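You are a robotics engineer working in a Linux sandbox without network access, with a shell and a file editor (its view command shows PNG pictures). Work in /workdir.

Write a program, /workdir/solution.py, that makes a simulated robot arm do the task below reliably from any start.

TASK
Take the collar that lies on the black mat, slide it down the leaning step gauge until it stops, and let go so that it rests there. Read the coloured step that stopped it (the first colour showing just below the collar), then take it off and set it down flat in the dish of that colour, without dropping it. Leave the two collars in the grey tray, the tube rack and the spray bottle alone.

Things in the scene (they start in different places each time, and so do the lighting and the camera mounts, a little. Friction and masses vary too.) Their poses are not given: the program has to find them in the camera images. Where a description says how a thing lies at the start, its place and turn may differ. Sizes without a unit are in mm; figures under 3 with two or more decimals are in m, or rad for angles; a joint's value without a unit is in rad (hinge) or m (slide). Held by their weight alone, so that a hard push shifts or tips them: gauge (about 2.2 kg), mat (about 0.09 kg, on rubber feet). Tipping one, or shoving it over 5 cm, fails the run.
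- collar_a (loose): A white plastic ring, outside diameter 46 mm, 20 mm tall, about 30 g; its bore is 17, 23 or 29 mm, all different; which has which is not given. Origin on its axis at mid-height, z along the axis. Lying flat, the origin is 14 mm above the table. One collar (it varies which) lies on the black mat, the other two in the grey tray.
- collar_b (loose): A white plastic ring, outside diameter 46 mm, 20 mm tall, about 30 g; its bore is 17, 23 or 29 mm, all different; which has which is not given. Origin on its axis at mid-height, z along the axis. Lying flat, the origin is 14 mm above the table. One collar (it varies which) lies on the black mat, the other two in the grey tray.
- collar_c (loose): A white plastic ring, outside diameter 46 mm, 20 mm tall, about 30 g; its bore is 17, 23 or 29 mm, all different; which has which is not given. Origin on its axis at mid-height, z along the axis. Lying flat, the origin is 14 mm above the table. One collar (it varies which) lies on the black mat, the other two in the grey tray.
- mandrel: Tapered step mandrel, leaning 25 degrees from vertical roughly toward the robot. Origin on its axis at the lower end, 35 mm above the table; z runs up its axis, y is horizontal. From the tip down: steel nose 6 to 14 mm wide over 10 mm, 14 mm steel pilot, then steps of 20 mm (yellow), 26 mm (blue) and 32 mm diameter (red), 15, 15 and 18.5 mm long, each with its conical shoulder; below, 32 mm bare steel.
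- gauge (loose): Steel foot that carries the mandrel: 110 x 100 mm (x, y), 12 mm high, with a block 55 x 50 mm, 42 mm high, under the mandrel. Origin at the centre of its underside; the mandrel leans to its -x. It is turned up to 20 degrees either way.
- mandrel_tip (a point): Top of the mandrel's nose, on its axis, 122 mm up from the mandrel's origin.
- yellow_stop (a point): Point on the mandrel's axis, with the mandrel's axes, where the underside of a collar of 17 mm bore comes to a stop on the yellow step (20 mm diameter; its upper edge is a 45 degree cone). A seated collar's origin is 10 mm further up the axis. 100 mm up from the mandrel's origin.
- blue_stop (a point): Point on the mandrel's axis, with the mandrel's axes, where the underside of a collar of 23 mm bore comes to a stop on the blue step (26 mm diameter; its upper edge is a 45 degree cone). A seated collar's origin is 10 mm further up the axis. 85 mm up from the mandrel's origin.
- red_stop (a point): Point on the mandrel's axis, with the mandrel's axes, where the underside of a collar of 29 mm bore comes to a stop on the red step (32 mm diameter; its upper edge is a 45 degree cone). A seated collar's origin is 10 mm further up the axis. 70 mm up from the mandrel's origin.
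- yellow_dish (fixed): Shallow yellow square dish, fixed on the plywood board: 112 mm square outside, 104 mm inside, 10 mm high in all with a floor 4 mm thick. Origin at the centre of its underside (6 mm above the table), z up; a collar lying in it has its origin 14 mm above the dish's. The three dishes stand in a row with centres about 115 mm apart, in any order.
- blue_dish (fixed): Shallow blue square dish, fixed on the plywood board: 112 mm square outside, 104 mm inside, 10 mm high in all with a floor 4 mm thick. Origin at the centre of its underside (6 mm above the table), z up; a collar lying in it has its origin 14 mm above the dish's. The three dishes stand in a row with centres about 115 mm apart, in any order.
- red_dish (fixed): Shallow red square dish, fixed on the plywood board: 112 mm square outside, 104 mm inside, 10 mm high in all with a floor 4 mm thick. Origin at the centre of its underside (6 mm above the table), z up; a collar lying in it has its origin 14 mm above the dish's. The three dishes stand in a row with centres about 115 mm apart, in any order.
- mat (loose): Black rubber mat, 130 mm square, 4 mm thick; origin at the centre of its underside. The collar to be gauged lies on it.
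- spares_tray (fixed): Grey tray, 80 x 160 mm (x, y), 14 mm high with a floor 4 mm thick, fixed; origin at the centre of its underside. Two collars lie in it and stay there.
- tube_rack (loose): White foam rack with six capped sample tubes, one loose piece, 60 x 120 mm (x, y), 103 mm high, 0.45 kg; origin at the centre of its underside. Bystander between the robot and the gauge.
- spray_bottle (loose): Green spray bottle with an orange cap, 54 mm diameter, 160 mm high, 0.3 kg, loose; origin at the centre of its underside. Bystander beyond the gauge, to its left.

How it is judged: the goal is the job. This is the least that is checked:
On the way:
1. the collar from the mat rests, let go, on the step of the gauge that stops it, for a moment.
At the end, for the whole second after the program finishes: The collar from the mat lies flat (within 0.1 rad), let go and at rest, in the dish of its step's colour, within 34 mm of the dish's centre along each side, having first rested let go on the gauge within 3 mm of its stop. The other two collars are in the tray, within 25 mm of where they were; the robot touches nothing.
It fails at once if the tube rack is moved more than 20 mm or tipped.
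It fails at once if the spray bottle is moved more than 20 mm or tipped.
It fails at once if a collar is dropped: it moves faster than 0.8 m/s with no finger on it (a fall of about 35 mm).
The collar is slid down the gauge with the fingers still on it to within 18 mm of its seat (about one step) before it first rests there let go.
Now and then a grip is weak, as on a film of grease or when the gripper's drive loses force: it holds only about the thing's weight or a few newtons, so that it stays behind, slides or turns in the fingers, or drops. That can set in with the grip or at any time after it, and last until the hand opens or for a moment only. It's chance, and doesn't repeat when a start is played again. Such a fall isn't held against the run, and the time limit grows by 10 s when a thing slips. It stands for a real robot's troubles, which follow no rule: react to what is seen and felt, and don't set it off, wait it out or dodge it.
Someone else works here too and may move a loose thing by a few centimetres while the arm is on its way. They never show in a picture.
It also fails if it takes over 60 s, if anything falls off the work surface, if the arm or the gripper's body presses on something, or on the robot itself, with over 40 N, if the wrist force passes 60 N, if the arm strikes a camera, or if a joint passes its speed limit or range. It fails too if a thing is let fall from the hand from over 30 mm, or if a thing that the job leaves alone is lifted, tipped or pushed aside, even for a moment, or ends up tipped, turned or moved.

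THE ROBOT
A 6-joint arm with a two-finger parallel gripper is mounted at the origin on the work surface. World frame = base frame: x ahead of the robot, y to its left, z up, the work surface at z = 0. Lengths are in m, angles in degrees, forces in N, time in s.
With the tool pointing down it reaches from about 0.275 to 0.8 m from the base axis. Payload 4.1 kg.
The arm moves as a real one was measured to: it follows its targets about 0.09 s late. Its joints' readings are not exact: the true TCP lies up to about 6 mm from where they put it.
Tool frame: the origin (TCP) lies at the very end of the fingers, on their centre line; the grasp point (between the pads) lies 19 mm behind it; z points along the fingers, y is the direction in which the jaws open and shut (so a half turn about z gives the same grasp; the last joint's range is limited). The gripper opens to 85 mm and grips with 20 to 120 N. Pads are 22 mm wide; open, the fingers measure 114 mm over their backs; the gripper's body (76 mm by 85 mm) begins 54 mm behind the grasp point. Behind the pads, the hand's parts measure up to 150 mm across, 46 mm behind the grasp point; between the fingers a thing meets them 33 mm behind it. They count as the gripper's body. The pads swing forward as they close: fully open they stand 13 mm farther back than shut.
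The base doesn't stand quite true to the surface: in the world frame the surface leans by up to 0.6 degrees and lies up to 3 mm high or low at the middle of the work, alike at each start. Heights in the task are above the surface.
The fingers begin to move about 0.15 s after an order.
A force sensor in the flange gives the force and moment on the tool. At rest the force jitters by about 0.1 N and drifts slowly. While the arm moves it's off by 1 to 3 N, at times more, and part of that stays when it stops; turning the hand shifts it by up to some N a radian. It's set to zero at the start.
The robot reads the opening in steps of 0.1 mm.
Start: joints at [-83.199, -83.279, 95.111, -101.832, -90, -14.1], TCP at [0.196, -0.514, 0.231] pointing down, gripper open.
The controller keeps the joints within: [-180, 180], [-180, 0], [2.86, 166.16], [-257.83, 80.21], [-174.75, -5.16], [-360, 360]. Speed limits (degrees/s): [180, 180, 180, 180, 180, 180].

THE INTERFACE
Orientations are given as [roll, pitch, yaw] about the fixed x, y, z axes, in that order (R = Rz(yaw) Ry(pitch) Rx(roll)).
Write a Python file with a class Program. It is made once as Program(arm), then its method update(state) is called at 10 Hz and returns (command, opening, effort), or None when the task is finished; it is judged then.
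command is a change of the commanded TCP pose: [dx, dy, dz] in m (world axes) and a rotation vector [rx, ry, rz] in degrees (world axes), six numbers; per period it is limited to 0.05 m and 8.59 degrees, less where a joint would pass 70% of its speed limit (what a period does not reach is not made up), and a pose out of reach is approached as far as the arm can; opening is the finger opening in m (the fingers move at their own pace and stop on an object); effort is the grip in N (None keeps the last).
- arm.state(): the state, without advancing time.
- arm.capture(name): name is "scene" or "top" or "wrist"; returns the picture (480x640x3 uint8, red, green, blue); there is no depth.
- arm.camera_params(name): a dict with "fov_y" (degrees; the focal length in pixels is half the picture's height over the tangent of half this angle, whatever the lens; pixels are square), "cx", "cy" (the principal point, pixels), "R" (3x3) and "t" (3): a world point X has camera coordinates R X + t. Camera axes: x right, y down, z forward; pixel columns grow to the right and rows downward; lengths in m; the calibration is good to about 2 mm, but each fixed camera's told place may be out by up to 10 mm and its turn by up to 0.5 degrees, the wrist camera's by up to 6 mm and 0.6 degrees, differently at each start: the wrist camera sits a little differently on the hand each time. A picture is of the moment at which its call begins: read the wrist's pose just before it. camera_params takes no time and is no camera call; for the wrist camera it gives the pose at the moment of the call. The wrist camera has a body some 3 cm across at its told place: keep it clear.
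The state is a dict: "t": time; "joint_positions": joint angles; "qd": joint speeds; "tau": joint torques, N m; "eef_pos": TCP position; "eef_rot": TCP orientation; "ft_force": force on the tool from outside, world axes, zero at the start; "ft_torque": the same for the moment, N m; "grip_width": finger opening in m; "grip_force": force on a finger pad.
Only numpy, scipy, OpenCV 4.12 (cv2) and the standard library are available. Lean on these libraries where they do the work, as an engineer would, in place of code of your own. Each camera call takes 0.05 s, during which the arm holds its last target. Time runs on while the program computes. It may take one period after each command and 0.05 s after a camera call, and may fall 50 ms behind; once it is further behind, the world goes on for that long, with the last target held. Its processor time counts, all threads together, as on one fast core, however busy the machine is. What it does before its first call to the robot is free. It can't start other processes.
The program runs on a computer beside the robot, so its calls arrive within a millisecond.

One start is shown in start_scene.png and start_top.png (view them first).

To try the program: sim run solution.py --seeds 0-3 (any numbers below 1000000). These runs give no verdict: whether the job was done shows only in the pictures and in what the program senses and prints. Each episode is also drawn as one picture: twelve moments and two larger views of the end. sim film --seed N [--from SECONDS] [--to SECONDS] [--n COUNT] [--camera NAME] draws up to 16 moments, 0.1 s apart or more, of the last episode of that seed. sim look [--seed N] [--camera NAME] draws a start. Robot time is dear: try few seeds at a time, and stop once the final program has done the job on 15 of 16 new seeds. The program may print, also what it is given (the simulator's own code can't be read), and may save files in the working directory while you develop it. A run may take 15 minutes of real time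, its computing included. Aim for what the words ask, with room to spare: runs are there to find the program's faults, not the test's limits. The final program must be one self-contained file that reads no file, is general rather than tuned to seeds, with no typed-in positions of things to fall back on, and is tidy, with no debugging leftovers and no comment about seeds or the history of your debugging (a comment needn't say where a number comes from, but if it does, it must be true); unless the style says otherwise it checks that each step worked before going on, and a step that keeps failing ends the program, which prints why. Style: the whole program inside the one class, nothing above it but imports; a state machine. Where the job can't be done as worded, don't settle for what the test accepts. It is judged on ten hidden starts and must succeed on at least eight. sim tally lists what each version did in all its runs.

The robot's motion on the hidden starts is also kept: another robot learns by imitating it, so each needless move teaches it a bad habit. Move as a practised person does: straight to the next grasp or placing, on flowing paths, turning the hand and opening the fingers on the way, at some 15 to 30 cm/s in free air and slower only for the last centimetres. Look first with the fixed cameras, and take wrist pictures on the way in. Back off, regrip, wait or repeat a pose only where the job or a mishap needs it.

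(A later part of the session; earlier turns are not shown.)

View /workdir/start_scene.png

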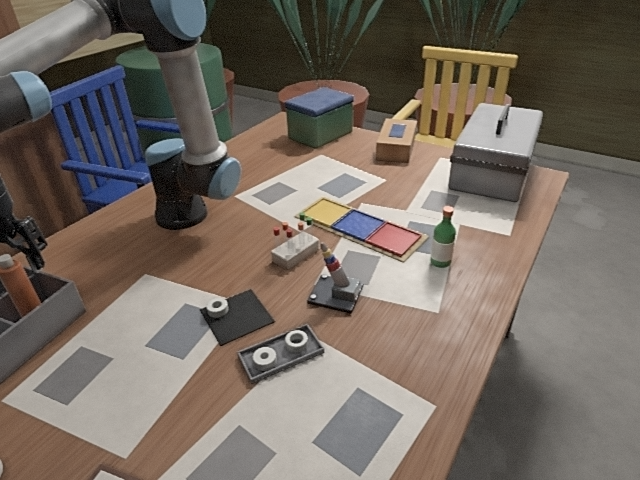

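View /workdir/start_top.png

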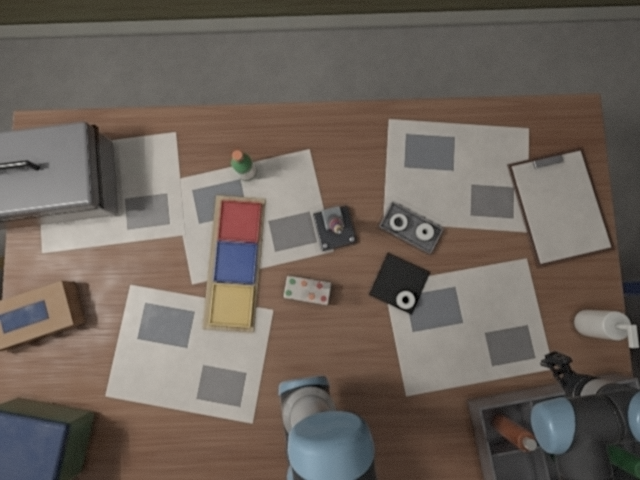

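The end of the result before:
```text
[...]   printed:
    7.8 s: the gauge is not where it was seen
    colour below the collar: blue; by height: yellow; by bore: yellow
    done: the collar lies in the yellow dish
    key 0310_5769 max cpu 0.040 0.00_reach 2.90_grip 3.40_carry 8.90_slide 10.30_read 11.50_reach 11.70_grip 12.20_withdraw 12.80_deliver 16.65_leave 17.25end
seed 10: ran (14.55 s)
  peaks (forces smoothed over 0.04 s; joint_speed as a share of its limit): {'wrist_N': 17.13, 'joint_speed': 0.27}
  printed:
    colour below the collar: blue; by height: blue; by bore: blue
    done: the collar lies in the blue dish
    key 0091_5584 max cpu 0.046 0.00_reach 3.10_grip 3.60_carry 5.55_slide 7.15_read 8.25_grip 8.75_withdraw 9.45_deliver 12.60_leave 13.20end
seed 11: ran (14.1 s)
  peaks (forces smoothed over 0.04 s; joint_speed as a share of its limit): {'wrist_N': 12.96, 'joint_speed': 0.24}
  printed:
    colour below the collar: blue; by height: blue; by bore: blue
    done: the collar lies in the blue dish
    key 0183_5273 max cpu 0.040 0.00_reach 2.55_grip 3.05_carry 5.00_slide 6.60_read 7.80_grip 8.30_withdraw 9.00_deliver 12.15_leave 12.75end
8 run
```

```bash
cd /workdir; for k in 0310_5769 0305_5717 0442_5508 0376_5598 0514_5557; do echo == $k; grep -v -e dish data/r_$k.txt | awk '$1>2.4 && $1<12.3' | cut -c1-130; done; python3 dev/log.py 0310_5769 8.8 12.4;python3 dev/log.py 0305_5717 6.4 9.5; python3 dev/log.py 0442_5508 7 9 ; python3 dev/log.py 0376_5598 5 7; python3 dev/sc.py;  python3 dev/show.py data/r_0310_5769.pkl "range(13,28)"
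```

View /workdir/dev/w.png

View /workdir/dev/a.png

```text
== 0310_5769
2.55    collar True [0.97, 0.99, 0.93] [ 552.4 -288.8   11.9] ax [ 0.3 -0.2] sd [0.3 0.1 0.5] 
2.90 STATE _grip
3.40 STATE _carry
3.60    held True [0.92, 0.92, 0.91] [-0.1 -0.  -7.2] ax [1.  0.2] sd [0.3 0.1 0.5] 
3.95    held True [0.86, 0.86, 0.86] [-0.1 -0.1 -7.2] ax [0.9 0.1] sd [0.2 0.1 0.4] 
4.30    held True [0.74, 0.74, 0.75] [-0.1 -0.2 -7.2] ax [ 0.8 -0. ] sd [0.2 0.1 0.3] 
4.65    held True [0.86, 0.86, 0.84] [-0.1 -0.4 -7. ] ax [ 1.  -0.2] sd [0.2 0.1 0.3] 
4.65    gauge True [0.24, 0.65, 0.65] [653.1 -10.4 147. ] ax [-23.3  -6.5] sd [0.5 0.9 1.7] yaw 16.3
5.00    held True [0.79, 0.79, 0.78] [-0.1 -0.5 -6.9] ax [ 1.1 -0.3] sd [0.2 0.1 0.3] 
5.00    gauge True [0.57, 0.69, 0.67] [655.2  -8.5 145. ] ax [-23.3  -6.3] sd [0.4 0.3 1.2] yaw 16.0
5.35    held True [0.79, 0.79, 0.75] [-0.1 -0.4 -6.8] ax [ 1.1 -0.3] sd [0.2 0.1 0.3] 
5.35    gauge False [0.42, 0.38] [655.2  -8.5 145. ] ax [-23.3  -6.3] sd [0.4 0.3 1.2] yaw 16.0
5.70    held True [0.8, 0.8, 0.78] [-0.2 -0.4 -6.7] ax [ 1.1 -0.3] sd [0.2 0.1 0.3] 
5.70    gauge False [0.27, 0.25] [655.2  -8.5 145. ] ax [-23.3  -6.3] sd [0.4 0.3 1.2] yaw 16.0
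6.05    held True [0.82, 0.82, 0.79] [-0.2 -0.3 -6.6] ax [ 1.1 -0.3] sd [0.2 0.1 0.3] 
6.05    gauge False [0.25, 0.27] [655.2  -8.5 145. ] ax [-23.3  -6.3] sd [0.4 0.3 1.2] yaw 16.0
6.40    held True [0.82, 0.82, 0.78] [-0.3 -0.3 -6.6] ax [ 1.1 -0.3] sd [0.2 0.1 0.3] 
6.40    gauge False [0.26, 0.25] [655.2  -8.5 145. ] ax [-23.3  -6.3] sd [0.4 0.3 1.2] yaw 16.0
6.75    held True [0.8, 0.8, 0.79] [-0.3 -0.3 -6.5] ax [ 1.1 -0.4] sd [0.2 0.1 0.3] 
6.75    gauge False [0.3, 0.27] [655.2  -8.5 145. ] ax [-23.3  -6.3] sd [0.4 0.3 1.2] yaw 16.0
7.10    held True [0.83, 0.83, 0.79] [-0.4 -0.3 -6.5] ax [ 1.2 -0.4] sd [0.2 0.1 0.3] 
7.10    gauge False [0.23, 0.26] [655.2  -8.5 145. ] ax [-23.3  -6.3] sd [0.4 0.3 1.2] yaw 16.0
7.95    held True [0.8, 0.8, 0.8] [-0.3 -0.2 -6.4] ax [ 1.3 -0.3] sd [0.2 0.1 0.3] 
7.95    gauge True [0.27, 0.94] [636.8 -19.2 145.9] ax [-24.1  -4.9] sd [0.5 0.3 2.3] yaw 12.2
8.30    held True [0.72, 0.72, 0.79] [-0.4 -0.2 -6.4] ax [ 1.2 -0.2] sd [0.2 0.1 0.3] 
8.30    gauge True [0.79, 0.79, 0.81] [636.4 -19.5 145.7] ax [-24.2  -4.9] sd [0.4 0.3 1.6] yaw 12.2
8.65    held True [0.74, 0.74, 0.8] [-0.4 -0.2 -6.4] ax [ 1. -0.] sd [0.2 0.1 0.3] 
8.65    gauge True [0.81, 0.81, 0.79] [636.2 -19.5 145.8] ax [-24.2  -4.9] sd [0.3 0.3 1.3] yaw 12.2
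8.90 STATE _slide
10.30 STATE _read
11.20    collar True [0.49, 0.83, 0.84] [640.  -18.9 131.3] ax [-28.3  -6.2] sd [0.1 0.2 0.6] 
11.50 STATE _reach
11.70 STATE _grip
12.20 STATE _withdraw
== 0305_5717
2.55    collar True [0.91, 0.91, 0.89] [ 488.7 -177.8   14.4] ax [ 0.2 -0.2] sd [0.3 0.1 0.6] 
2.90 STATE _grip
3.40 STATE _carry
3.60    held True [0.88, 0.88, 0.86] [ 0.2  0.2 -7.4] ax [1.5 0.2] sd [0.3 0.2 0.5] 
3.95    held True [0.89, 0.89, 0.87] [ 0.2  0.1 -7.5] ax [1.5 0.1] sd [0.2 0.1 0.4] 
4.30    held True [0.83, 0.83, 0.87] [ 0.2  0.1 -7.4] ax [1.5 0.1] sd [0.2 0.1 0.3] 
4.65    held True [0.84, 0.82, 0.84] [ 0.2  0.1 -7.2] ax [1.5 0.2] sd [0.2 0.1 0.3] 
4.65    gauge True [0.59, 0.9, 0.88] [639.6  15.  144.2] ax [-23.5   6.9] sd [0.5 0.3 1.4] yaw -15.9
5.00    held True [0.91, 0.91, 0.91] [ 0.2  0.1 -7.3] ax [1.5 0.3] sd [0.2 0.1 0.3] 
5.00    gauge True [0.84, 0.83, 0.84] [640.   14.5 144.7] ax [-23.5   6.8] sd [0.3 0.2 1.1] yaw -15.8
5.45 STATE _slide
7.25    held True [0.8, 0.82, 0.38] [-0.1  0.2 -7.4] ax [1.5 0.2] sd [0.2 0.1 0.3] 
7.40 STATE _read
8.30    collar True [0.86, 0.86, 0.86] [650.7  11.3 120.2] ax [-25.4   8.5] sd [0.1 0.1 0.6] 
8.60 STATE _reach
8.90 STATE _grip
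9.40 STATE _withdraw
10.10 STATE _deliver
10.30    held True [0.82, 0.82, 0.84] [-0.   0.1 -6.7] ax [-0.4  0. ] sd [0.3 0.1 0.5] 
10.65    held True [0.82, 0.82, 0.79] [-0.   0.  -6.8] ax [-0.1  0.3] sd [0.2 0.1 0.4] 
11.00    held True [0.76, 0.76, 0.78] [ 0.  -0.  -6.8] ax [0.  0.2] sd [0.2 0.1 0.4] 
11.35    held True [0.88, 0.88, 0.87] [ 0.1 -0.  -6.8] ax [0.1 0.1] sd [0.2 0.1 0.3] 
11.70    held True [0.84, 0.84, 0.8] [ 0.1 -0.1 -6.9] ax [0.2 0.1] sd [0.2 0.1 0.3] 
== 0442_5508
2.55 STATE _grip
3.05 STATE _carry
3.25    held True [0.89, 0.89, 0.91] [ 0.   0.2 -6.9] ax [ 0.7 -0.3] sd [0.3 0.1 0.5] 
3.60    held True [0.78, 0.78, 0.78] [ 0.   0.1 -6.9] ax [ 0.8 -0.4] sd [0.2 0.1 0.4] 
3.95    held True [0.84, 0.84, 0.82] [ 0.1 -0.1 -7. ] ax [ 1.  -0.4] sd [0.2 0.1 0.3] 
4.30    held True [0.83, 0.83, 0.76] [ 0.1 -0.2 -7.1] ax [ 1.3 -0.6] sd [0.2 0.1 0.3] 
4.65    held True [0.76, 0.76, 0.75] [ 0.  -0.2 -7.1] ax [ 1.3 -0.4] sd [0.2 0.1 0.3] 
5.00    held True [0.79, 0.79, 0.7] [ 0.1 -0.2 -7.1] ax [ 1.4 -0.5] sd [0.2 0.1 0.3] 
5.00    gauge True [0.51, 0.84, 0.85] [622.5 144.  142.8] ax [-24.5   3.4] sd [0.5 0.5 1.4] yaw -7.9
5.35    held True [0.75, 0.72, 0.68] [ 0.1 -0.2 -7.1] ax [ 1.4 -0.4] sd [0.2 0.1 0.3] 
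5.35    gauge True [0.84, 0.84, 0.84] [623.  144.1 143. ] ax [-24.5   3.5] sd [0.3 0.2 1. ] yaw -8.0
5.70    held True [0.76, 0.75, 0.72] [ 0.  -0.2 -7. ] ax [ 1.3 -0.3] sd [0.2 0.1 0.3] 
5.70    gauge True [0.71, 0.71, 0.7] [623.1 144.1 143.4] ax [-24.5   3.5] sd [0.3 0.3 1. ] yaw -7.9
5.95 STATE _slide
7.65 STATE _read
8.55    collar True [0.78, 0.8, 0.75] [639.  141.9 106.1] ax [-27.    3.6] sd [0.1 0.2 0.6] 
8.85 STATE _grip
9.35 STATE _withdraw
10.25 STATE _deliver
10.45    held True [0.7, 0.7, 0.71] [-0.8 -0.1 -7.9] ax [-1.2  0.1] sd [0.3 0.1 0.5] 
10.80    held True [0.76, 0.76, 0.74] [-0.8 -0.2 -8. ] ax [-1.5  0.1] sd [0.2 0.1 0.4] 
11.15    held True [0.71, 0.71, 0.67] [-0.7 -0.2 -7.9] ax [-1.6  0.1] sd [0.2 0.1 0.4] 
11.50    held True [0.93, 0.93, 0.91] [-0.6 -0.2 -7.6] ax [-1.4  0.1] sd [0.2 0.1 0.3] 
11.85    held True [0.89, 0.89, 0.91] [-0.6 -0.  -7.6] ax [-1.2  0.1] sd [0.2 0.1 0.3] 
== 0376_5598
2.75 STATE _grip
3.25 STATE _carry
3.45    held True [0.82, 0.83, 0.83] [ 0.5  0.  -7.3] ax [ 1.5 -0.3] sd [0.3 0.1 0.5] 
3.80    held True [0.82, 0.82, 0.82] [ 0.5 -0.1 -7.2] ax [ 1.5 -0.6] sd [0.2 0.1 0.4] 
4.15    held True [0.86, 0.86, 0.88] [ 0.5  0.  -7.1] ax [ 1.7 -0.6] sd [0.2 0.1 0.3] 
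4.50    held True [0.8, 0.8, 0.79] [ 0.5 -0.  -7.1] ax [ 1.7 -0.8] sd [0.2 0.1 0.3] 
4.50    gauge True [0.34, 0.77, 0.76] [651.9  22.3 140. ] ax [-24.3   3.9] sd [1.1 0.9 1.9] yaw -9.0
4.85    held True [0.75, 0.75, 0.75] [ 0.4  0.1 -6.9] ax [ 1.6 -0.9] sd [0.2 0.1 0.3] 
4.85    gauge True [0.83, 0.8, 0.75] [652.5  21.5 140.3] ax [-24.4   4.1] sd [0.6 0.4 1.3] yaw -9.1
5.20    held True [0.72, 0.72, 0.76] [ 0.4  0.1 -7. ] ax [ 1.6 -1. ] sd [0.2 0.1 0.3] 
5.20    gauge True [0.83, 0.84, 0.72] [652.9  20.5 140.2] ax [-24.3   4.3] sd [0.5 0.3 1.1] yaw -9.5
5.55    held True [0.83, 0.83, 0.83] [ 0.3  0.1 -6.9] ax [ 1.5 -1. ] sd [0.2 0.1 0.3] 
5.55    gauge True [0.84, 0.86, 0.83] [653.9  20.3 139.8] ax [-24.3   4.4] sd [0.3 0.3 1. ] yaw -9.9
5.90 STATE _slide
6.80 STATE _read
7.60    collar True [0.91, 0.91, 0.91] [657.8  19.6 131.6] ax [-27.2   4.7] sd [0.1 0.1 0.5] 
7.90 STATE _grip
8.40 STATE _withdraw
8.90 STATE _deliver
9.10    held True [0.78, 0.78, 0.83] [ 0.6  0.1 -8. ] ax [-1.3 -0.4] sd [0.3 0.1 0.5] 
9.45    held True [0.82, 0.82, 0.84] [ 0.5  0.1 -8. ] ax [-1.3 -0.7] sd [0.2 0.1 0.4] 
9.80    held True [0.86, 0.86, 0.86] [ 0.5  0.1 -7.9] ax [-1.3 -0.7] sd [0.2 0.1 0.3] 
10.15    held True [0.88, 0.88, 0.89] [ 0.5  0.2 -7.9] ax [-1.2 -0.6] sd [0.2 0.1 0.3] 
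11.70 STATE _leave
== 0514_5557
2.45 STATE _grip
2.95 STATE _carry
3.15    held True [0.86, 0.86, 0.86] [ 0.1 -0.  -6.9] ax [ 1.1 -0.6] sd [0.3 0.1 0.5] 
3.50    held True [0.74, 0.74, 0.74] [ 0.  -0.  -6.8] ax [ 1.  -0.8] sd [0.2 0.1 0.4] 
3.85    held True [0.83, 0.83, 0.8] [ 0.   0.  -6.8] ax [ 1.1 -0.9] sd [0.2 0.1 0.3] 
4.20    held True [0.84, 0.84, 0.8] [ 0.   0.  -6.7] ax [ 1.  -0.9] sd [0.2 0.1 0.3] 
4.55    held True [0.78, 0.78, 0.75] [ 0.  -0.  -6.8] ax [ 1.1 -0.9] sd [0.2 0.1 0.3] 
4.55    gauge True [0.49, 0.75, 0.75] [557.5  79.5 141.2] ax [-24.2  -4.9] sd [0.5 0.7 1.5] yaw 12.5
4.90    held True [0.78, 0.78, 0.78] [ 0.1 -0.1 -6.8] ax [ 1.3 -1. ] sd [0.2 0.1 0.3] 
4.90    gauge True [0.77, 0.77, 0.78] [557.6  78.9 142.1] ax [-24.2  -4.9] sd [0.3 0.2 1. ] yaw 12.3
5.25    held True [0.78, 0.78, 0.78] [ 0.  -0.1 -6.8] ax [ 1.3 -1. ] sd [0.2 0.1 0.3] 
5.25    gauge True [0.25, 0.84] [566.3  90.9 144.5] ax [-24.1  -5. ] sd [0.4 0.2 1.6] yaw 12.1
5.60    held True [0.83, 0.83, 0.84] [ 0.  -0.1 -6.9] ax [ 1.3 -1. ] sd [0.2 0.1 0.3] 
5.60    gauge True [0.82, 0.82, 0.83] [566.2  90.9 144.8] ax [-24.1  -5. ] sd [0.3 0.3 1.3] yaw 12.3
5.85 STATE _slide
7.75 STATE _read
8.55    collar True [0.78, 0.79, 0.78] [582.4  94.  106.2] ax [-26.2  -6.3] sd [0.1 0.1 0.6] 
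8.85 STATE _grip
9.35 STATE _withdraw
10.25 STATE _deliver
10.45    held True [0.86, 0.86, 0.87] [-0.7 -0.1 -7.8] ax [-0.9 -0.3] sd [0.3 0.1 0.5] 
10.80    held True [0.76, 0.76, 0.78] [-0.7 -0.1 -7.8] ax [-0.9 -0.3] sd [0.3 0.1 0.4] 
11.15    held True [0.86, 0.86, 0.87] [-0.7 -0.1 -7.8] ax [-0.8 -0.5] sd [0.2 0.1 0.3] 
11.50    held True [0.88, 0.88, 0.86] [-0.7 -0.1 -7.7] ax [-0.8 -0.7] sd [0.2 0.1 0.3] 
11.85    held True [0.89, 0.89, 0.91] [-0.7 -0.1 -7.6] ax [-0.8 -0.8] sd [0.2 0.1 0.3] 
[[762.  118.4 160.   35. ]
 [420.5  49.5 103.   30. ]
 [392.   48.  103.   30. ]] [ 0.3  2.8 -5.3]
8.80 _carry   [631.4 -20.9 158.6] v34 rot[179.9 -25.9  12.4] F[-1.8  2.3  0.6] w44.1 g36 cpu0
8.90 _slide   [632.7 -20.5 155.5] v45 rot[179.9 -25.9  12.4] F[-0.6  2.3 -0.1] w44.1 g36 cpu0 G[ 0.1 -0.1  6.7] Fg[-0.1  2.3 -0.1]
9.00 _slide   [634.2 -20.1 152. ] v45 rot[179.8 -25.9  12.4] F[-1.4  2.3 -0.3] w44.1 g36 cpu0 G[ 0.1 -0.   3. ] Fg[-1.   2.5  0.1]
9.10 _slide   [636.  -19.7 148.1] v45 rot[179.8 -25.9  12.4] F[-2.3  2.  -0. ] w44.1 g36 cpu1 G[ 0.1 -0.  -1.4] Fg[-1.6  2.4  0.7]
9.20 _slide   [637.8 -19.3 144. ] v45 rot[179.8 -25.9  12.4] F[-1.8  2.   0.5] w44.1 g36 cpu0 G[ 0.1 -0.  -5.9] Fg[-1.   2.3  1. ]
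9.30 _slide   [639.6 -18.9 139.9] v36 rot[179.8 -25.9  12.4] F[-1.8  2.1 -0.4] w44.1 g36 cpu0 G[  0.1  -0.  -10.4] Fg[-1.3  2.4  0.2]
9.40 _slide   [641.3 -18.6 136. ] v20 rot[179.8 -25.8  12.4] F[-2.2  1.9 -0.6] w44.1 g36 cpu0 G[  0.   -0.  -14.6] Fg[-1.9  2.4  0.2]
9.50 _slide   [642.6 -18.3 133.1] v11 rot[179.8 -25.8  12.4] F[-2.   1.3 -0.4] w44.1 g36 cpu0 G[ -0.   -0.  -17.9] Fg[-1.7  1.7  0.3]
9.60 _slide   [643.4 -18.2 131.4] v8 rot[179.8 -25.8  12.4] F[-2.2  1.5 -0.1] w44.1 g36 cpu0 G[ -0.   -0.  -19.8] Fg[-1.7  2.   0.6]
9.70 _slide   [643.8 -18.1 130.4] v8 rot[179.8 -25.8  12.4] F[-2.1  1.6  0.2] w44.1 g36 cpu1 G[ -0.   -0.  -20.9] Fg[-1.5  2.   0.9]
9.80 _slide   [644.2 -18.  129.6] v8 rot[179.8 -25.8  12.4] F[-2.3  1.4  0.3] w44.1 g36 cpu0 G[ -0.   -0.  -21.7] Fg[-1.6  1.9  1.1]
9.90 _slide   [644.5 -17.9 128.9] v8 rot[179.8 -25.8  12.4] F[-2.   1.6  0.6] w44.1 g36 cpu1 G[ -0.   -0.  -22.5] Fg[-1.2  1.9  1.3]
10.00 _slide   [644.9 -17.9 128.2] v8 rot[179.8 -25.8  12.4] F[-2.4  1.9  0. ] w44.1 g36 cpu0 G[ -0.   -0.  -23.3] Fg[-1.7  2.4  0.9]
10.10 _slide   [645.2 -17.8 127.5] v1 rot[179.8 -25.8  12.4] F[-6.3  1.3  3.2] w44.1 g36 cpu1 G[ -0.   -0.1 -24. ] Fg[-4.   2.6  5.4]
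10.20 _slide   [645.4 -17.9 127.1] v1 rot[179.8 -25.9  12.4] F[-6.8  1.2  4.2] w44.1 g36 cpu0 G[  0.   -0.1 -24.5] Fg[-4.   2.5  6.5]
10.30 _read    [645.4 -17.9 127.1] v0 rot[179.8 -25.9  12.4] F[-6.7  1.2  4.2] w44.1 g36 cpu0 G[  0.   -0.1 -24.5] Fg[-3.9  2.6  6.4]
10.40 _read    [645.4 -17.9 127. ] v0 rot[179.8 -25.9  12.4] F[-6.5  1.3  3.7] w44.1 g36 cpu0 G[ -0.   -0.1 -24.5] Fg[-4.   2.6  5.9]
10.50 _read    [645.4 -17.8 127. ] v0 rot[179.8 -25.9  12.4] F[-2.1  2.   0.2] w49.9 g0 cpu0 G[ -0.   -0.1 -24.6] Fg[-1.3  2.4  0.8]
10.60 _read    [645.4 -17.8 126.9] v0 rot[179.8 -25.9  12.4] F[-1.8  2.   0.2] w64.5 g0 cpu0 G[ -0.   -0.  -24.7] Fg[-1.1  2.3  0.7]
10.70 _read    [645.4 -17.7 126.9] v0 rot[179.8 -25.9  12.4] F[-1.7  1.9  0.1] w68.0 g0 cpu0 G[ -0.   -0.  -24.7] Fg[-1.1  2.3  0.7]
10.80 _read    [645.4 -17.7 126.9] v0 rot[179.8 -25.9  12.4] F[-1.6  2.1 -0. ] w68.0 g0 cpu0 G[ -0.   -0.  -24.7] Fg[-1.1  2.4  0.4]
10.90 _read    [645.4 -17.8 126.9] v0 rot[179.8 -25.9  12.4] F[-1.8  2.   0.2] w68.0 g0 cpu0 G[ -0.   -0.  -24.7] Fg[-1.1  2.3  0.7]
11.00 _read    [645.4 -17.7 126.9] v0 rot[179.8 -25.9  12.4] F[-1.6  1.8  0.2] w68.0 g0 cpu0 G[ -0.   -0.  -24.7] Fg[-1.   2.1  0.7]
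11.10 _read    [645.4 -17.7 126.9] v0 rot[179.8 -25.9  12.4] F[-1.7  1.9  0. ] w68.0 g0 cpu0 G[ -0.   -0.  -24.7] Fg[-1.2  2.2  0.6]
11.20 _read    [645.4 -17.7 126.9] v0 rot[179.8 -25.9  12.4] F[-1.4  1.7  0.1] w68.0 g0 cpu22 G[ -0.   -0.  -24.7] Fg[-0.9  2.   0.5]
11.40 _read    [645.4 -17.8 126.9] v0 rot[179.8 -25.9  12.4] F[-1.8  1.9  0.2] w68.0 g0 cpu0 G[ -0.   -0.  -24.7] Fg[-1.2  2.3  0.7]
11.50 _reach   [645.4 -17.8 126.9] v24 rot[179.8 -25.9  12.4] F[-2.   1.9  0.3] w68.0 g0 cpu3
11.60 _reach   [645.2 -17.9 127.1] v11 rot[180.  -26.9  12.3] F[-1.5  1.3  1. ] w68.0 g0 cpu1
11.70 _grip    [643.2 -18.1 125.7] v0 rot[-179.7  -28.7   12.1] F[-2.6  1.6 -0.9] w68.0 g0 cpu0
11.80 _grip    [643.2 -18.2 125.2] v0 rot[-179.6  -29.    12.1] F[-2.1  2.1 -0.4] w68.0 g0 cpu0
11.90 _grip    [643.3 -18.2 125.2] v0 rot[-179.6  -29.1   12.1] F[-2.   1.8 -0.4] w62.2 g0 cpu0
12.00 _grip    [643.4 -18.2 125.2] v0 rot[-179.6  -29.1   12.1] F[-1.8  1.5 -0.3] w47.5 g0 cpu0
12.10 _grip    [643.4 -18.2 125.3] v0 rot[-179.6  -29.1   12.1] F[-3.   1.3  1.3] w43.9 g38 cpu0
12.20 _withdraw[643.4 -18.2 125.3] v25 rot[-179.6  -29.1   12.1] F[-3.2  1.5  0.9] w43.9 g38 cpu0 G[ -2.6  -0.2 -24.8] Fg[-2.1  2.1  2. ]
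12.30 _withdraw[643.  -18.2 125.8] v50 rot[-179.6  -29.1   12.1] F[-1.5  1.9 -0.5] w43.9 g38 cpu0 G[ -2.7  -0.2 -24.2] Fg[-1.2  2.2 -0. ]
12.40 _withdraw[641.7 -18.4 128.4] v75 rot[-179.6  -29.1   12.1] F[-1.6  2.2 -0.6] w43.9 g38 cpu0 G[ -2.8  -0.2 -21.3] Fg[-1.2  2.5 -0.1]
[[763.6 102.4 160.   35. ]
 [445.5  50.5 103.   30. ]
 [429.5 -16.5 103.   30. ]] [0.5 0.1 2.7]
6.45 _slide   [652.5  10.9 116. ] v8 rot[179.4 -26.  -15.7] F[ 1.7 -0.8 -0.1] w46.4 g7 cpu0 G[ -0.2  -0.  -34.3] Fg[ 1.6 -0.4 -0.8]
6.55 _slide   [653.   10.7 114.8] v8 rot[179.4 -26.  -15.7] F[ 1.7 -0.9  0.2] w46.4 g7 cpu0 G[ -0.2  -0.  -35.6] Fg[ 1.8 -0.4 -0.6]
6.65 _slide   [653.4  10.6 114.1] v8 rot[179.4 -26.  -15.7] F[ 1.7 -1.   0.8] w46.4 g7 cpu0 G[ -0.1  -0.  -36.4] Fg[ 2.  -0.5 -0.1]
6.75 _slide   [653.7  10.5 113.4] v8 rot[179.4 -26.  -15.7] F[ 1.5 -0.6  1.3] w44.6 g9 cpu0 G[ -0.1  -0.  -37.1] Fg[ 2.  -0.2  0.5]
6.85 _slide   [654.1  10.4 112.8] v8 rot[179.4 -26.1 -15.7] F[ 1.7 -0.5  1.4] w44.6 g8 cpu0 G[ -0.   -0.  -37.9] Fg[ 2.2 -0.   0.5]
6.95 _slide   [654.4  10.3 112. ] v8 rot[179.4 -26.1 -15.7] F[ 2.  -0.6  1.5] w44.6 g7 cpu0 G[ -0.   -0.  -38.7] Fg[ 2.6 -0.1  0.5]
7.05 _slide   [654.7  10.2 111.3] v8 rot[179.4 -26.1 -15.7] F[ 1.6 -0.6  1.5] w44.6 g7 cpu1 G[ -0.   -0.  -39.5] Fg[ 2.2 -0.1  0.7]
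7.15 _slide   [655.1  10.2 111. ] v0 rot[179.4 -26.1 -15.7] F[-5.3  0.3 10.1] w43.9 g41 cpu0 G[  0.2   0.  -40. ] Fg[-0.5 -1.2 11.3]
7.25 _slide   [655.5  10.1 110.9] v0 rot[179.4 -26.2 -15.7] F[-5.5  0.9 11.8] w43.9 g41 cpu19 G[  0.2   0.  -40. ] Fg[-0.2 -0.7 13. ]
7.40 _read    [655.6  10.1 110.9] v0 rot[179.4 -26.2 -15.7] F[-5.3  0.7 11.8] w43.9 g41 cpu1 G[  0.3  -0.  -40. ] Fg[ 0.  -0.8 12.9]
7.50 _read    [655.5  10.1 110.9] v0 rot[179.4 -26.2 -15.7] F[-5.5  0.9 11.5] w43.9 g41 cpu0 G[  0.3  -0.  -40.1] Fg[-0.2 -0.7 12.8]
7.60 _read    [655.4  10.1 110.4] v0 rot[179.4 -26.1 -15.7] F[ 2.1 -0.5  0.2] w49.8 g0 cpu0 G[ -0.1  -0.1 -40.4] Fg[ 2.1  0.1 -0.7]
7.70 _read    [655.2  10.1 110. ] v0 rot[179.4 -26.1 -15.7] F[ 2.2 -0.7 -0.1] w64.3 g0 cpu0 G[ -0.4  -0.1 -40.8] Fg[ 2.1 -0.1 -1. ]
7.80 _read    [655.3  10.1 109.9] v0 rot[179.4 -26.  -15.7] F[ 2.2 -0.5  0.1] w68.0 g0 cpu0 G[ -0.4  -0.1 -40.8] Fg[ 2.1  0.1 -0.9]
7.90 _read    [655.3  10.1 109.9] v0 rot[179.4 -26.  -15.7] F[ 2.4 -0.5 -0.2] w68.0 g0 cpu0 G[ -0.4  -0.1 -40.8] Fg[ 2.1  0.1 -1.2]
8.00 _read    [655.3  10.1 109.9] v0 rot[179.4 -26.  -15.7] F[ 2.1 -0.7 -0.1] w68.0 g0 cpu0 G[ -0.4  -0.1 -40.8] Fg[ 2.  -0.1 -1.1]
8.10 _read    [655.3  10.  109.9] v0 rot[179.4 -26.  -15.7] F[ 2.2 -0.7 -0. ] w68.0 g0 cpu0 G[ -0.4  -0.1 -40.8] Fg[ 2.1 -0.1 -1. ]
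8.20 _read    [655.3  10.  109.9] v0 rot[179.4 -26.  -15.7] F[ 2.3 -0.7 -0.2] w68.0 g0 cpu0 G[ -0.4  -0.1 -40.8] Fg[ 2.1 -0.  -1.2]
8.30 _read    [655.3  10.1 109.9] v0 rot[179.4 -26.  -15.7] F[ 2.3 -0.5 -0.1] w68.0 g0 cpu19 G[ -0.4  -0.1 -40.9] Fg[ 2.   0.1 -1.1]
8.50 _read    [655.3  10.1 109.9] v0 rot[179.4 -26.  -15.7] F[ 2.2 -0.6 -0.1] w68.0 g0 cpu0 G[ -0.4  -0.1 -40.8] Fg[ 2.  -0.  -1.1]
8.60 _reach   [655.3  10.1 109.9] v36 rot[179.4 -26.  -15.7] F[ 2.2 -0.9 -0.2] w68.0 g0 cpu2
8.70 _reach   [654.9  10.  110.9] v8 rot[179.  -26.3 -15.5] F[ 2.5 -0.8 -0.4] w68.0 g0 cpu0
8.80 _reach   [654.   10.4 113.1] v0 rot[178.4 -26.8 -15.1] F[ 2.  -0.4  0.3] w68.0 g0 cpu0
8.90 _grip    [653.7  10.3 113.9] v0 rot[178.2 -26.9 -15. ] F[ 1.9 -0.9  0.3] w68.0 g0 cpu0
9.00 _grip    [653.7  10.3 114. ] v0 rot[178.2 -27.  -15. ] F[ 2.  -1.3  0. ] w68.0 g0 cpu0
9.10 _grip    [653.7  10.3 114. ] v0 rot[178.2 -27.  -15. ] F[ 2.  -1.   0.3] w62.2 g0 cpu0
9.20 _grip    [653.7  10.2 114. ] v0 rot[178.2 -27.  -15. ] F[ 1.9 -1.   0.4] w47.5 g0 cpu0
9.30 _grip    [653.8  10.4 114.1] v0 rot[178.2 -27.  -15. ] F[ 0.8 -0.2  1.6] w43.8 g38 cpu0
9.40 _withdraw[653.8  10.4 114.1] v25 rot[178.2 -27.  -15. ] F[ 0.9 -0.3  1.4] w43.8 g38 cpu0 G[ -0.    0.1 -37. ] Fg[ 1.4 -0.1  0.9]
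9.50 _withdraw[653.4  10.4 114.6] v50 rot[178.2 -26.9 -15. ] F[ 2.1 -1.4 -0.5] w43.8 g38 cpu0 G[ -0.2  -0.  -36.4] Fg[ 2.  -0.8 -1.4]
[[791.8 172.4 160.   35. ]] [ 4.1  1.7 -0.4]
7.05 _slide   [639.3 141.5 108.1] v29 rot[-179.8  -26.1   -7.8] F[-2.7 -1.7 -1.4] w44.1 g36 cpu0 G[ -0.1  -0.  -41.9] Fg[-2.8 -2.1 -0.2]
7.15 _slide   [640.9 141.3 104.4] v16 rot[-179.9  -26.1   -7.8] F[-3.  -1.8 -1.4] w44.1 g36 cpu0 G[ -0.1  -0.  -45.9] Fg[-3.1 -2.1 -0.1]
7.25 _slide   [642.  141.1 101.9] v9 rot[-179.9  -26.1   -7.8] F[-2.7 -2.3 -0.8] w44.1 g36 cpu0 G[ -0.2  -0.1 -48.7] Fg[-2.5 -2.7  0.3]
7.35 _slide   [642.7 141.  100.5] v8 rot[-179.9  -26.1   -7.8] F[-2.9 -1.7 -1.3] w44.1 g36 cpu0 G[ -0.2  -0.1 -50.2] Fg[-3.  -2.  -0.1]
7.45 _slide   [643.1 141.1  99.9] v0 rot[-179.8  -26.1   -7.8] F[-6.8 -0.4  2.8] w44.1 g36 cpu0 G[ -0.    0.1 -51. ] Fg[-4.9 -1.4  5.4]
7.55 _slide   [643.4 141.2  99.6] v1 rot[-179.8  -26.1   -7.8] F[-10.8  -0.1   6.9] w44.1 g37 cpu0 G[  0.1   0.3 -51.3] Fg[-6.8 -1.6 10.7]
7.65 _read    [643.3 141.2  99.6] v0 rot[-179.8  -26.2   -7.8] F[-10.1  -0.3   6.7] w44.1 g37 cpu0 G[  0.1   0.3 -51.3] Fg[-6.2 -1.7 10.3]
7.75 _read    [643.3 141.2  99.7] v0 rot[-179.8  -26.2   -7.8] F[-9.2 -0.2  6.3] w44.1 g37 cpu0 G[  0.    0.3 -51.2] Fg[-5.6 -1.5  9.5]
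7.85 _read    [643.2 141.1  99.4] v0 rot[-179.8  -26.1   -7.8] F[-2.8 -2.  -1.8] w49.9 g0 cpu0 G[ -0.2   0.2 -51.5] Fg[-3.  -2.4 -0.6]
7.95 _read    [643.2 141.   99.1] v0 rot[-179.8  -26.1   -7.8] F[-2.8 -1.7 -1.5] w64.5 g0 cpu0 G[ -0.2   0.  -51.7] Fg[-3.  -2.  -0.3]
8.05 _read    [643.2 141.   99.1] v0 rot[-179.8  -26.1   -7.8] F[-2.8 -1.7 -1.5] w68.0 g0 cpu0 G[ -0.3   0.  -51.7] Fg[-3.  -2.1 -0.3]
8.15 _read    [643.2 141.   99.1] v0 rot[-179.8  -26.1   -7.8] F[-2.7 -1.8 -1.3] w68.0 g0 cpu0 G[ -0.3  -0.  -51.7] Fg[-2.8 -2.1 -0.2]
8.25 _read    [643.2 141.   99.1] v0 rot[-179.8  -26.1   -7.8] F[-3.  -1.6 -1.2] w68.0 g0 cpu0 G[ -0.3   0.  -51.7] Fg[-3. -2.  0.]
8.35 _read    [643.2 141.   99. ] v0 rot[-179.8  -26.1   -7.8] F[-2.6 -1.7 -1.5] w68.0 g0 cpu0 G[ -0.3   0.  -51.8] Fg[-2.8 -2.  -0.4]
8.45 _read    [643.2 141.   99.1] v0 rot[-179.8  -26.1   -7.8] F[-2.7 -1.7 -1.2] w68.0 g0 cpu0 G[ -0.3   0.  -51.7] Fg[-2.8 -2.1 -0. ]
8.55 _read    [643.2 141.   99.1] v0 rot[-179.8  -26.1   -7.8] F[-2.8 -1.7 -1.4] w68.0 g0 cpu23 G[ -0.3   0.  -51.7] Fg[-2.9 -2.1 -0.2]
8.75 _read    [643.2 141.   99.1] v0 rot[-179.8  -26.1   -7.8] F[-2.5 -1.7 -1.4] w68.0 g0 cpu0 G[ -0.3  -0.  -51.7] Fg[-2.6 -2.  -0.3]
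8.85 _grip    [643.2 141.   99.1] v0 rot[-179.8  -26.1   -7.8] F[-2.7 -2.  -1.2] w68.0 g0 cpu1
8.95 _grip    [643.2 141.   99.1] v0 rot[-179.8  -26.1   -7.8] F[-3.  -1.5 -1.1] w68.0 g0 cpu0
[[796.8 106.3 160.   35. ]
 [418.   40.  103.   30. ]
 [448.   36.  103.   30. ]
 [451.  -33.  103.   30. ]
 [420.  -48.  103.   30. ]] [ 0.4 -1.4 -5. ]
5.00 _carry   [561.9 -17.7 241.2] v286 rot[-179.3  -25.3   -9.9] F[-3.1  0.2  1.7] w44.9 g36 cpu1
5.10 _carry   [582.1  -1.9 232.4] v273 rot[-179.4  -26.1   -9.3] F[-2.5  2.2  0.5] w44.9 g36 cpu0
5.20 _carry   [602.   11.4 218. ] v236 rot[-179.4  -26.3   -9.1] F[-2.2  0.8  0. ] w44.9 g36 cpu39
5.35 _carry   [620.6  20.7 198.3] v167 rot[-179.4  -26.4   -9. ] F[-2.9 -0.3  0.4] w44.9 g36 cpu0
5.45 _carry   [631.8  23.  182.1] v97 rot[-179.4  -26.3   -9.2] F[-1.4  1.9 -0.7] w44.9 g36 cpu0
5.55 _carry   [639.2  23.3 168.5] v74 rot[-179.4  -26.3   -9.3] F[-2.5  1.4 -1. ] w44.9 g36 cpu44
5.70 _carry   [644.   22.6 159.2] v72 rot[-179.4  -26.3   -9.4] F[-1.6  0.7 -0.5] w44.9 g36 cpu1
5.80 _carry   [647.2  21.9 153.3] v21 rot[-179.4  -26.3   -9.5] F[-2.7  1.1 -0.4] w44.9 g36 cpu0
5.90 _slide   [649.6  21.3 148.1] v45 rot[-179.4  -26.2   -9.6] F[-2.   1.  -0.5] w44.9 g36 cpu0 G[-0.4  0.   6.3] Fg[-2.1  0.7  0.4]
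6.00 _slide   [651.1  21.  145.2] v45 rot[-179.4  -26.2   -9.7] F[-2.1  0.8 -0.2] w44.9 g36 cpu0 G[-0.2  0.   3. ] Fg[-2.1  0.5  0.8]
6.10 _slide   [652.9  20.7 141.3] v45 rot[-179.4  -26.2   -9.7] F[-2.7  0.4  0.2] w44.9 g36 cpu0 G[-0.2  0.  -1.3] Fg[-2.4 -0.1  1.3]
6.20 _slide   [654.7  20.3 137.2] v45 rot[-179.4  -26.2   -9.7] F[-2.2  1.7 -0.3] w44.9 g36 cpu0 G[-0.2  0.  -5.8] Fg[-2.4  1.3  0.8]
6.30 _slide   [656.6  20.  133.2] v36 rot[-179.4  -26.2   -9.7] F[-3.1  0.8  0.4] w44.9 g36 cpu0 G[ -0.1   0.  -10.2] Fg[-2.7  0.3  1.7]
6.40 _slide   [658.4  19.6 129.4] v20 rot[-179.4  -26.2   -9.7] F[-1.7  1.1  0.2] w44.9 g36 cpu1 G[ -0.1   0.  -14.4] Fg[-1.6  0.8  1. ]
6.50 _slide   [659.7  19.4 126.4] v11 rot[-179.4  -26.2   -9.7] F[-1.1  0.8  1.1] w44.9 g36 cpu0 G[ -0.1   0.  -17.7] Fg[-0.6  0.6  1.5]
6.60 _slide   [660.8  19.2 125.1] v0 rot[-179.4  -26.3   -9.7] F[-2.8  0.4  7.1] w44.9 g36 cpu0 G[  0.3  -0.  -19.4] Fg[ 0.4 -0.1  7.6]
6.70 _slide   [661.3  19.1 124.9] v0 rot[-179.4  -26.4   -9.7] F[-8.5  1.4 12.6] w44.9 g37 cpu0 G[  0.7  -0.  -19.8] Fg[-2.6 -0.2 15.1]
6.80 _read    [661.4  19.1 124.9] v0 rot[-179.4  -26.4   -9.7] F[-7.7  1.5 11.4] w44.9 g37 cpu0 G[  0.8   0.  -19.8] Fg[-2.3  0.1 13.6]
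6.90 _read    [661.4  19.1 124.9] v0 rot[-179.4  -26.4   -9.7] F[-7.7  1.3 11.3] w44.9 g37 cpu0 G[  0.8  -0.  -19.8] Fg[-2.4 -0.1 13.5]
7.00 _read    [661.1  19.2 124.4] v0 rot[-179.4  -26.3   -9.7] F[-2.1  1.   0.2] w50.9 g0 cpu0 G[  0.4   0.  -20.2] Fg[-2.   0.6  1.2]
[(0, 'top:_survey'), (1, 'scene:_survey'), (2, 'wrist:_reach'), (3, 'wrist:_reach'), (4, 'wrist:_reach'), (5, 'wrist:_reach'), (6, 'wrist:_reach'), (7, 'wrist:_reach'), (8, 'wrist:_reach'), (9, 'wrist:_reach'), (10, 'wrist:_carry'), (11, 'wrist:_carry'), (12, 'wrist:_carry'), (13, 'wrist:_carry'), (14, 'wrist:_carry'), (15, 'wrist:_carry'), (16, 'wrist:_carry'), (17, 'wrist:_carry'), (18, 'wrist:_carry'), (19, 'wrist:_carry'), (20, 'wrist:_carry'), (21, 'wrist:_carry'), (22, 'wrist:_carry'), (23, 'wrist:_carry'), (24, 'wrist:_read'), (25, 'scene:_read'), (26, 'wrist:_deliver'), (27, 'wrist:_deliver'), (28, 'wrist:_deliver'), (29, 'wrist:_deliver'), (30, 'wrist:_deliver'), (31, 'wrist:_deliver'), (32, 'wrist:_deliver'), (33, 'wrist:_leave')]
```

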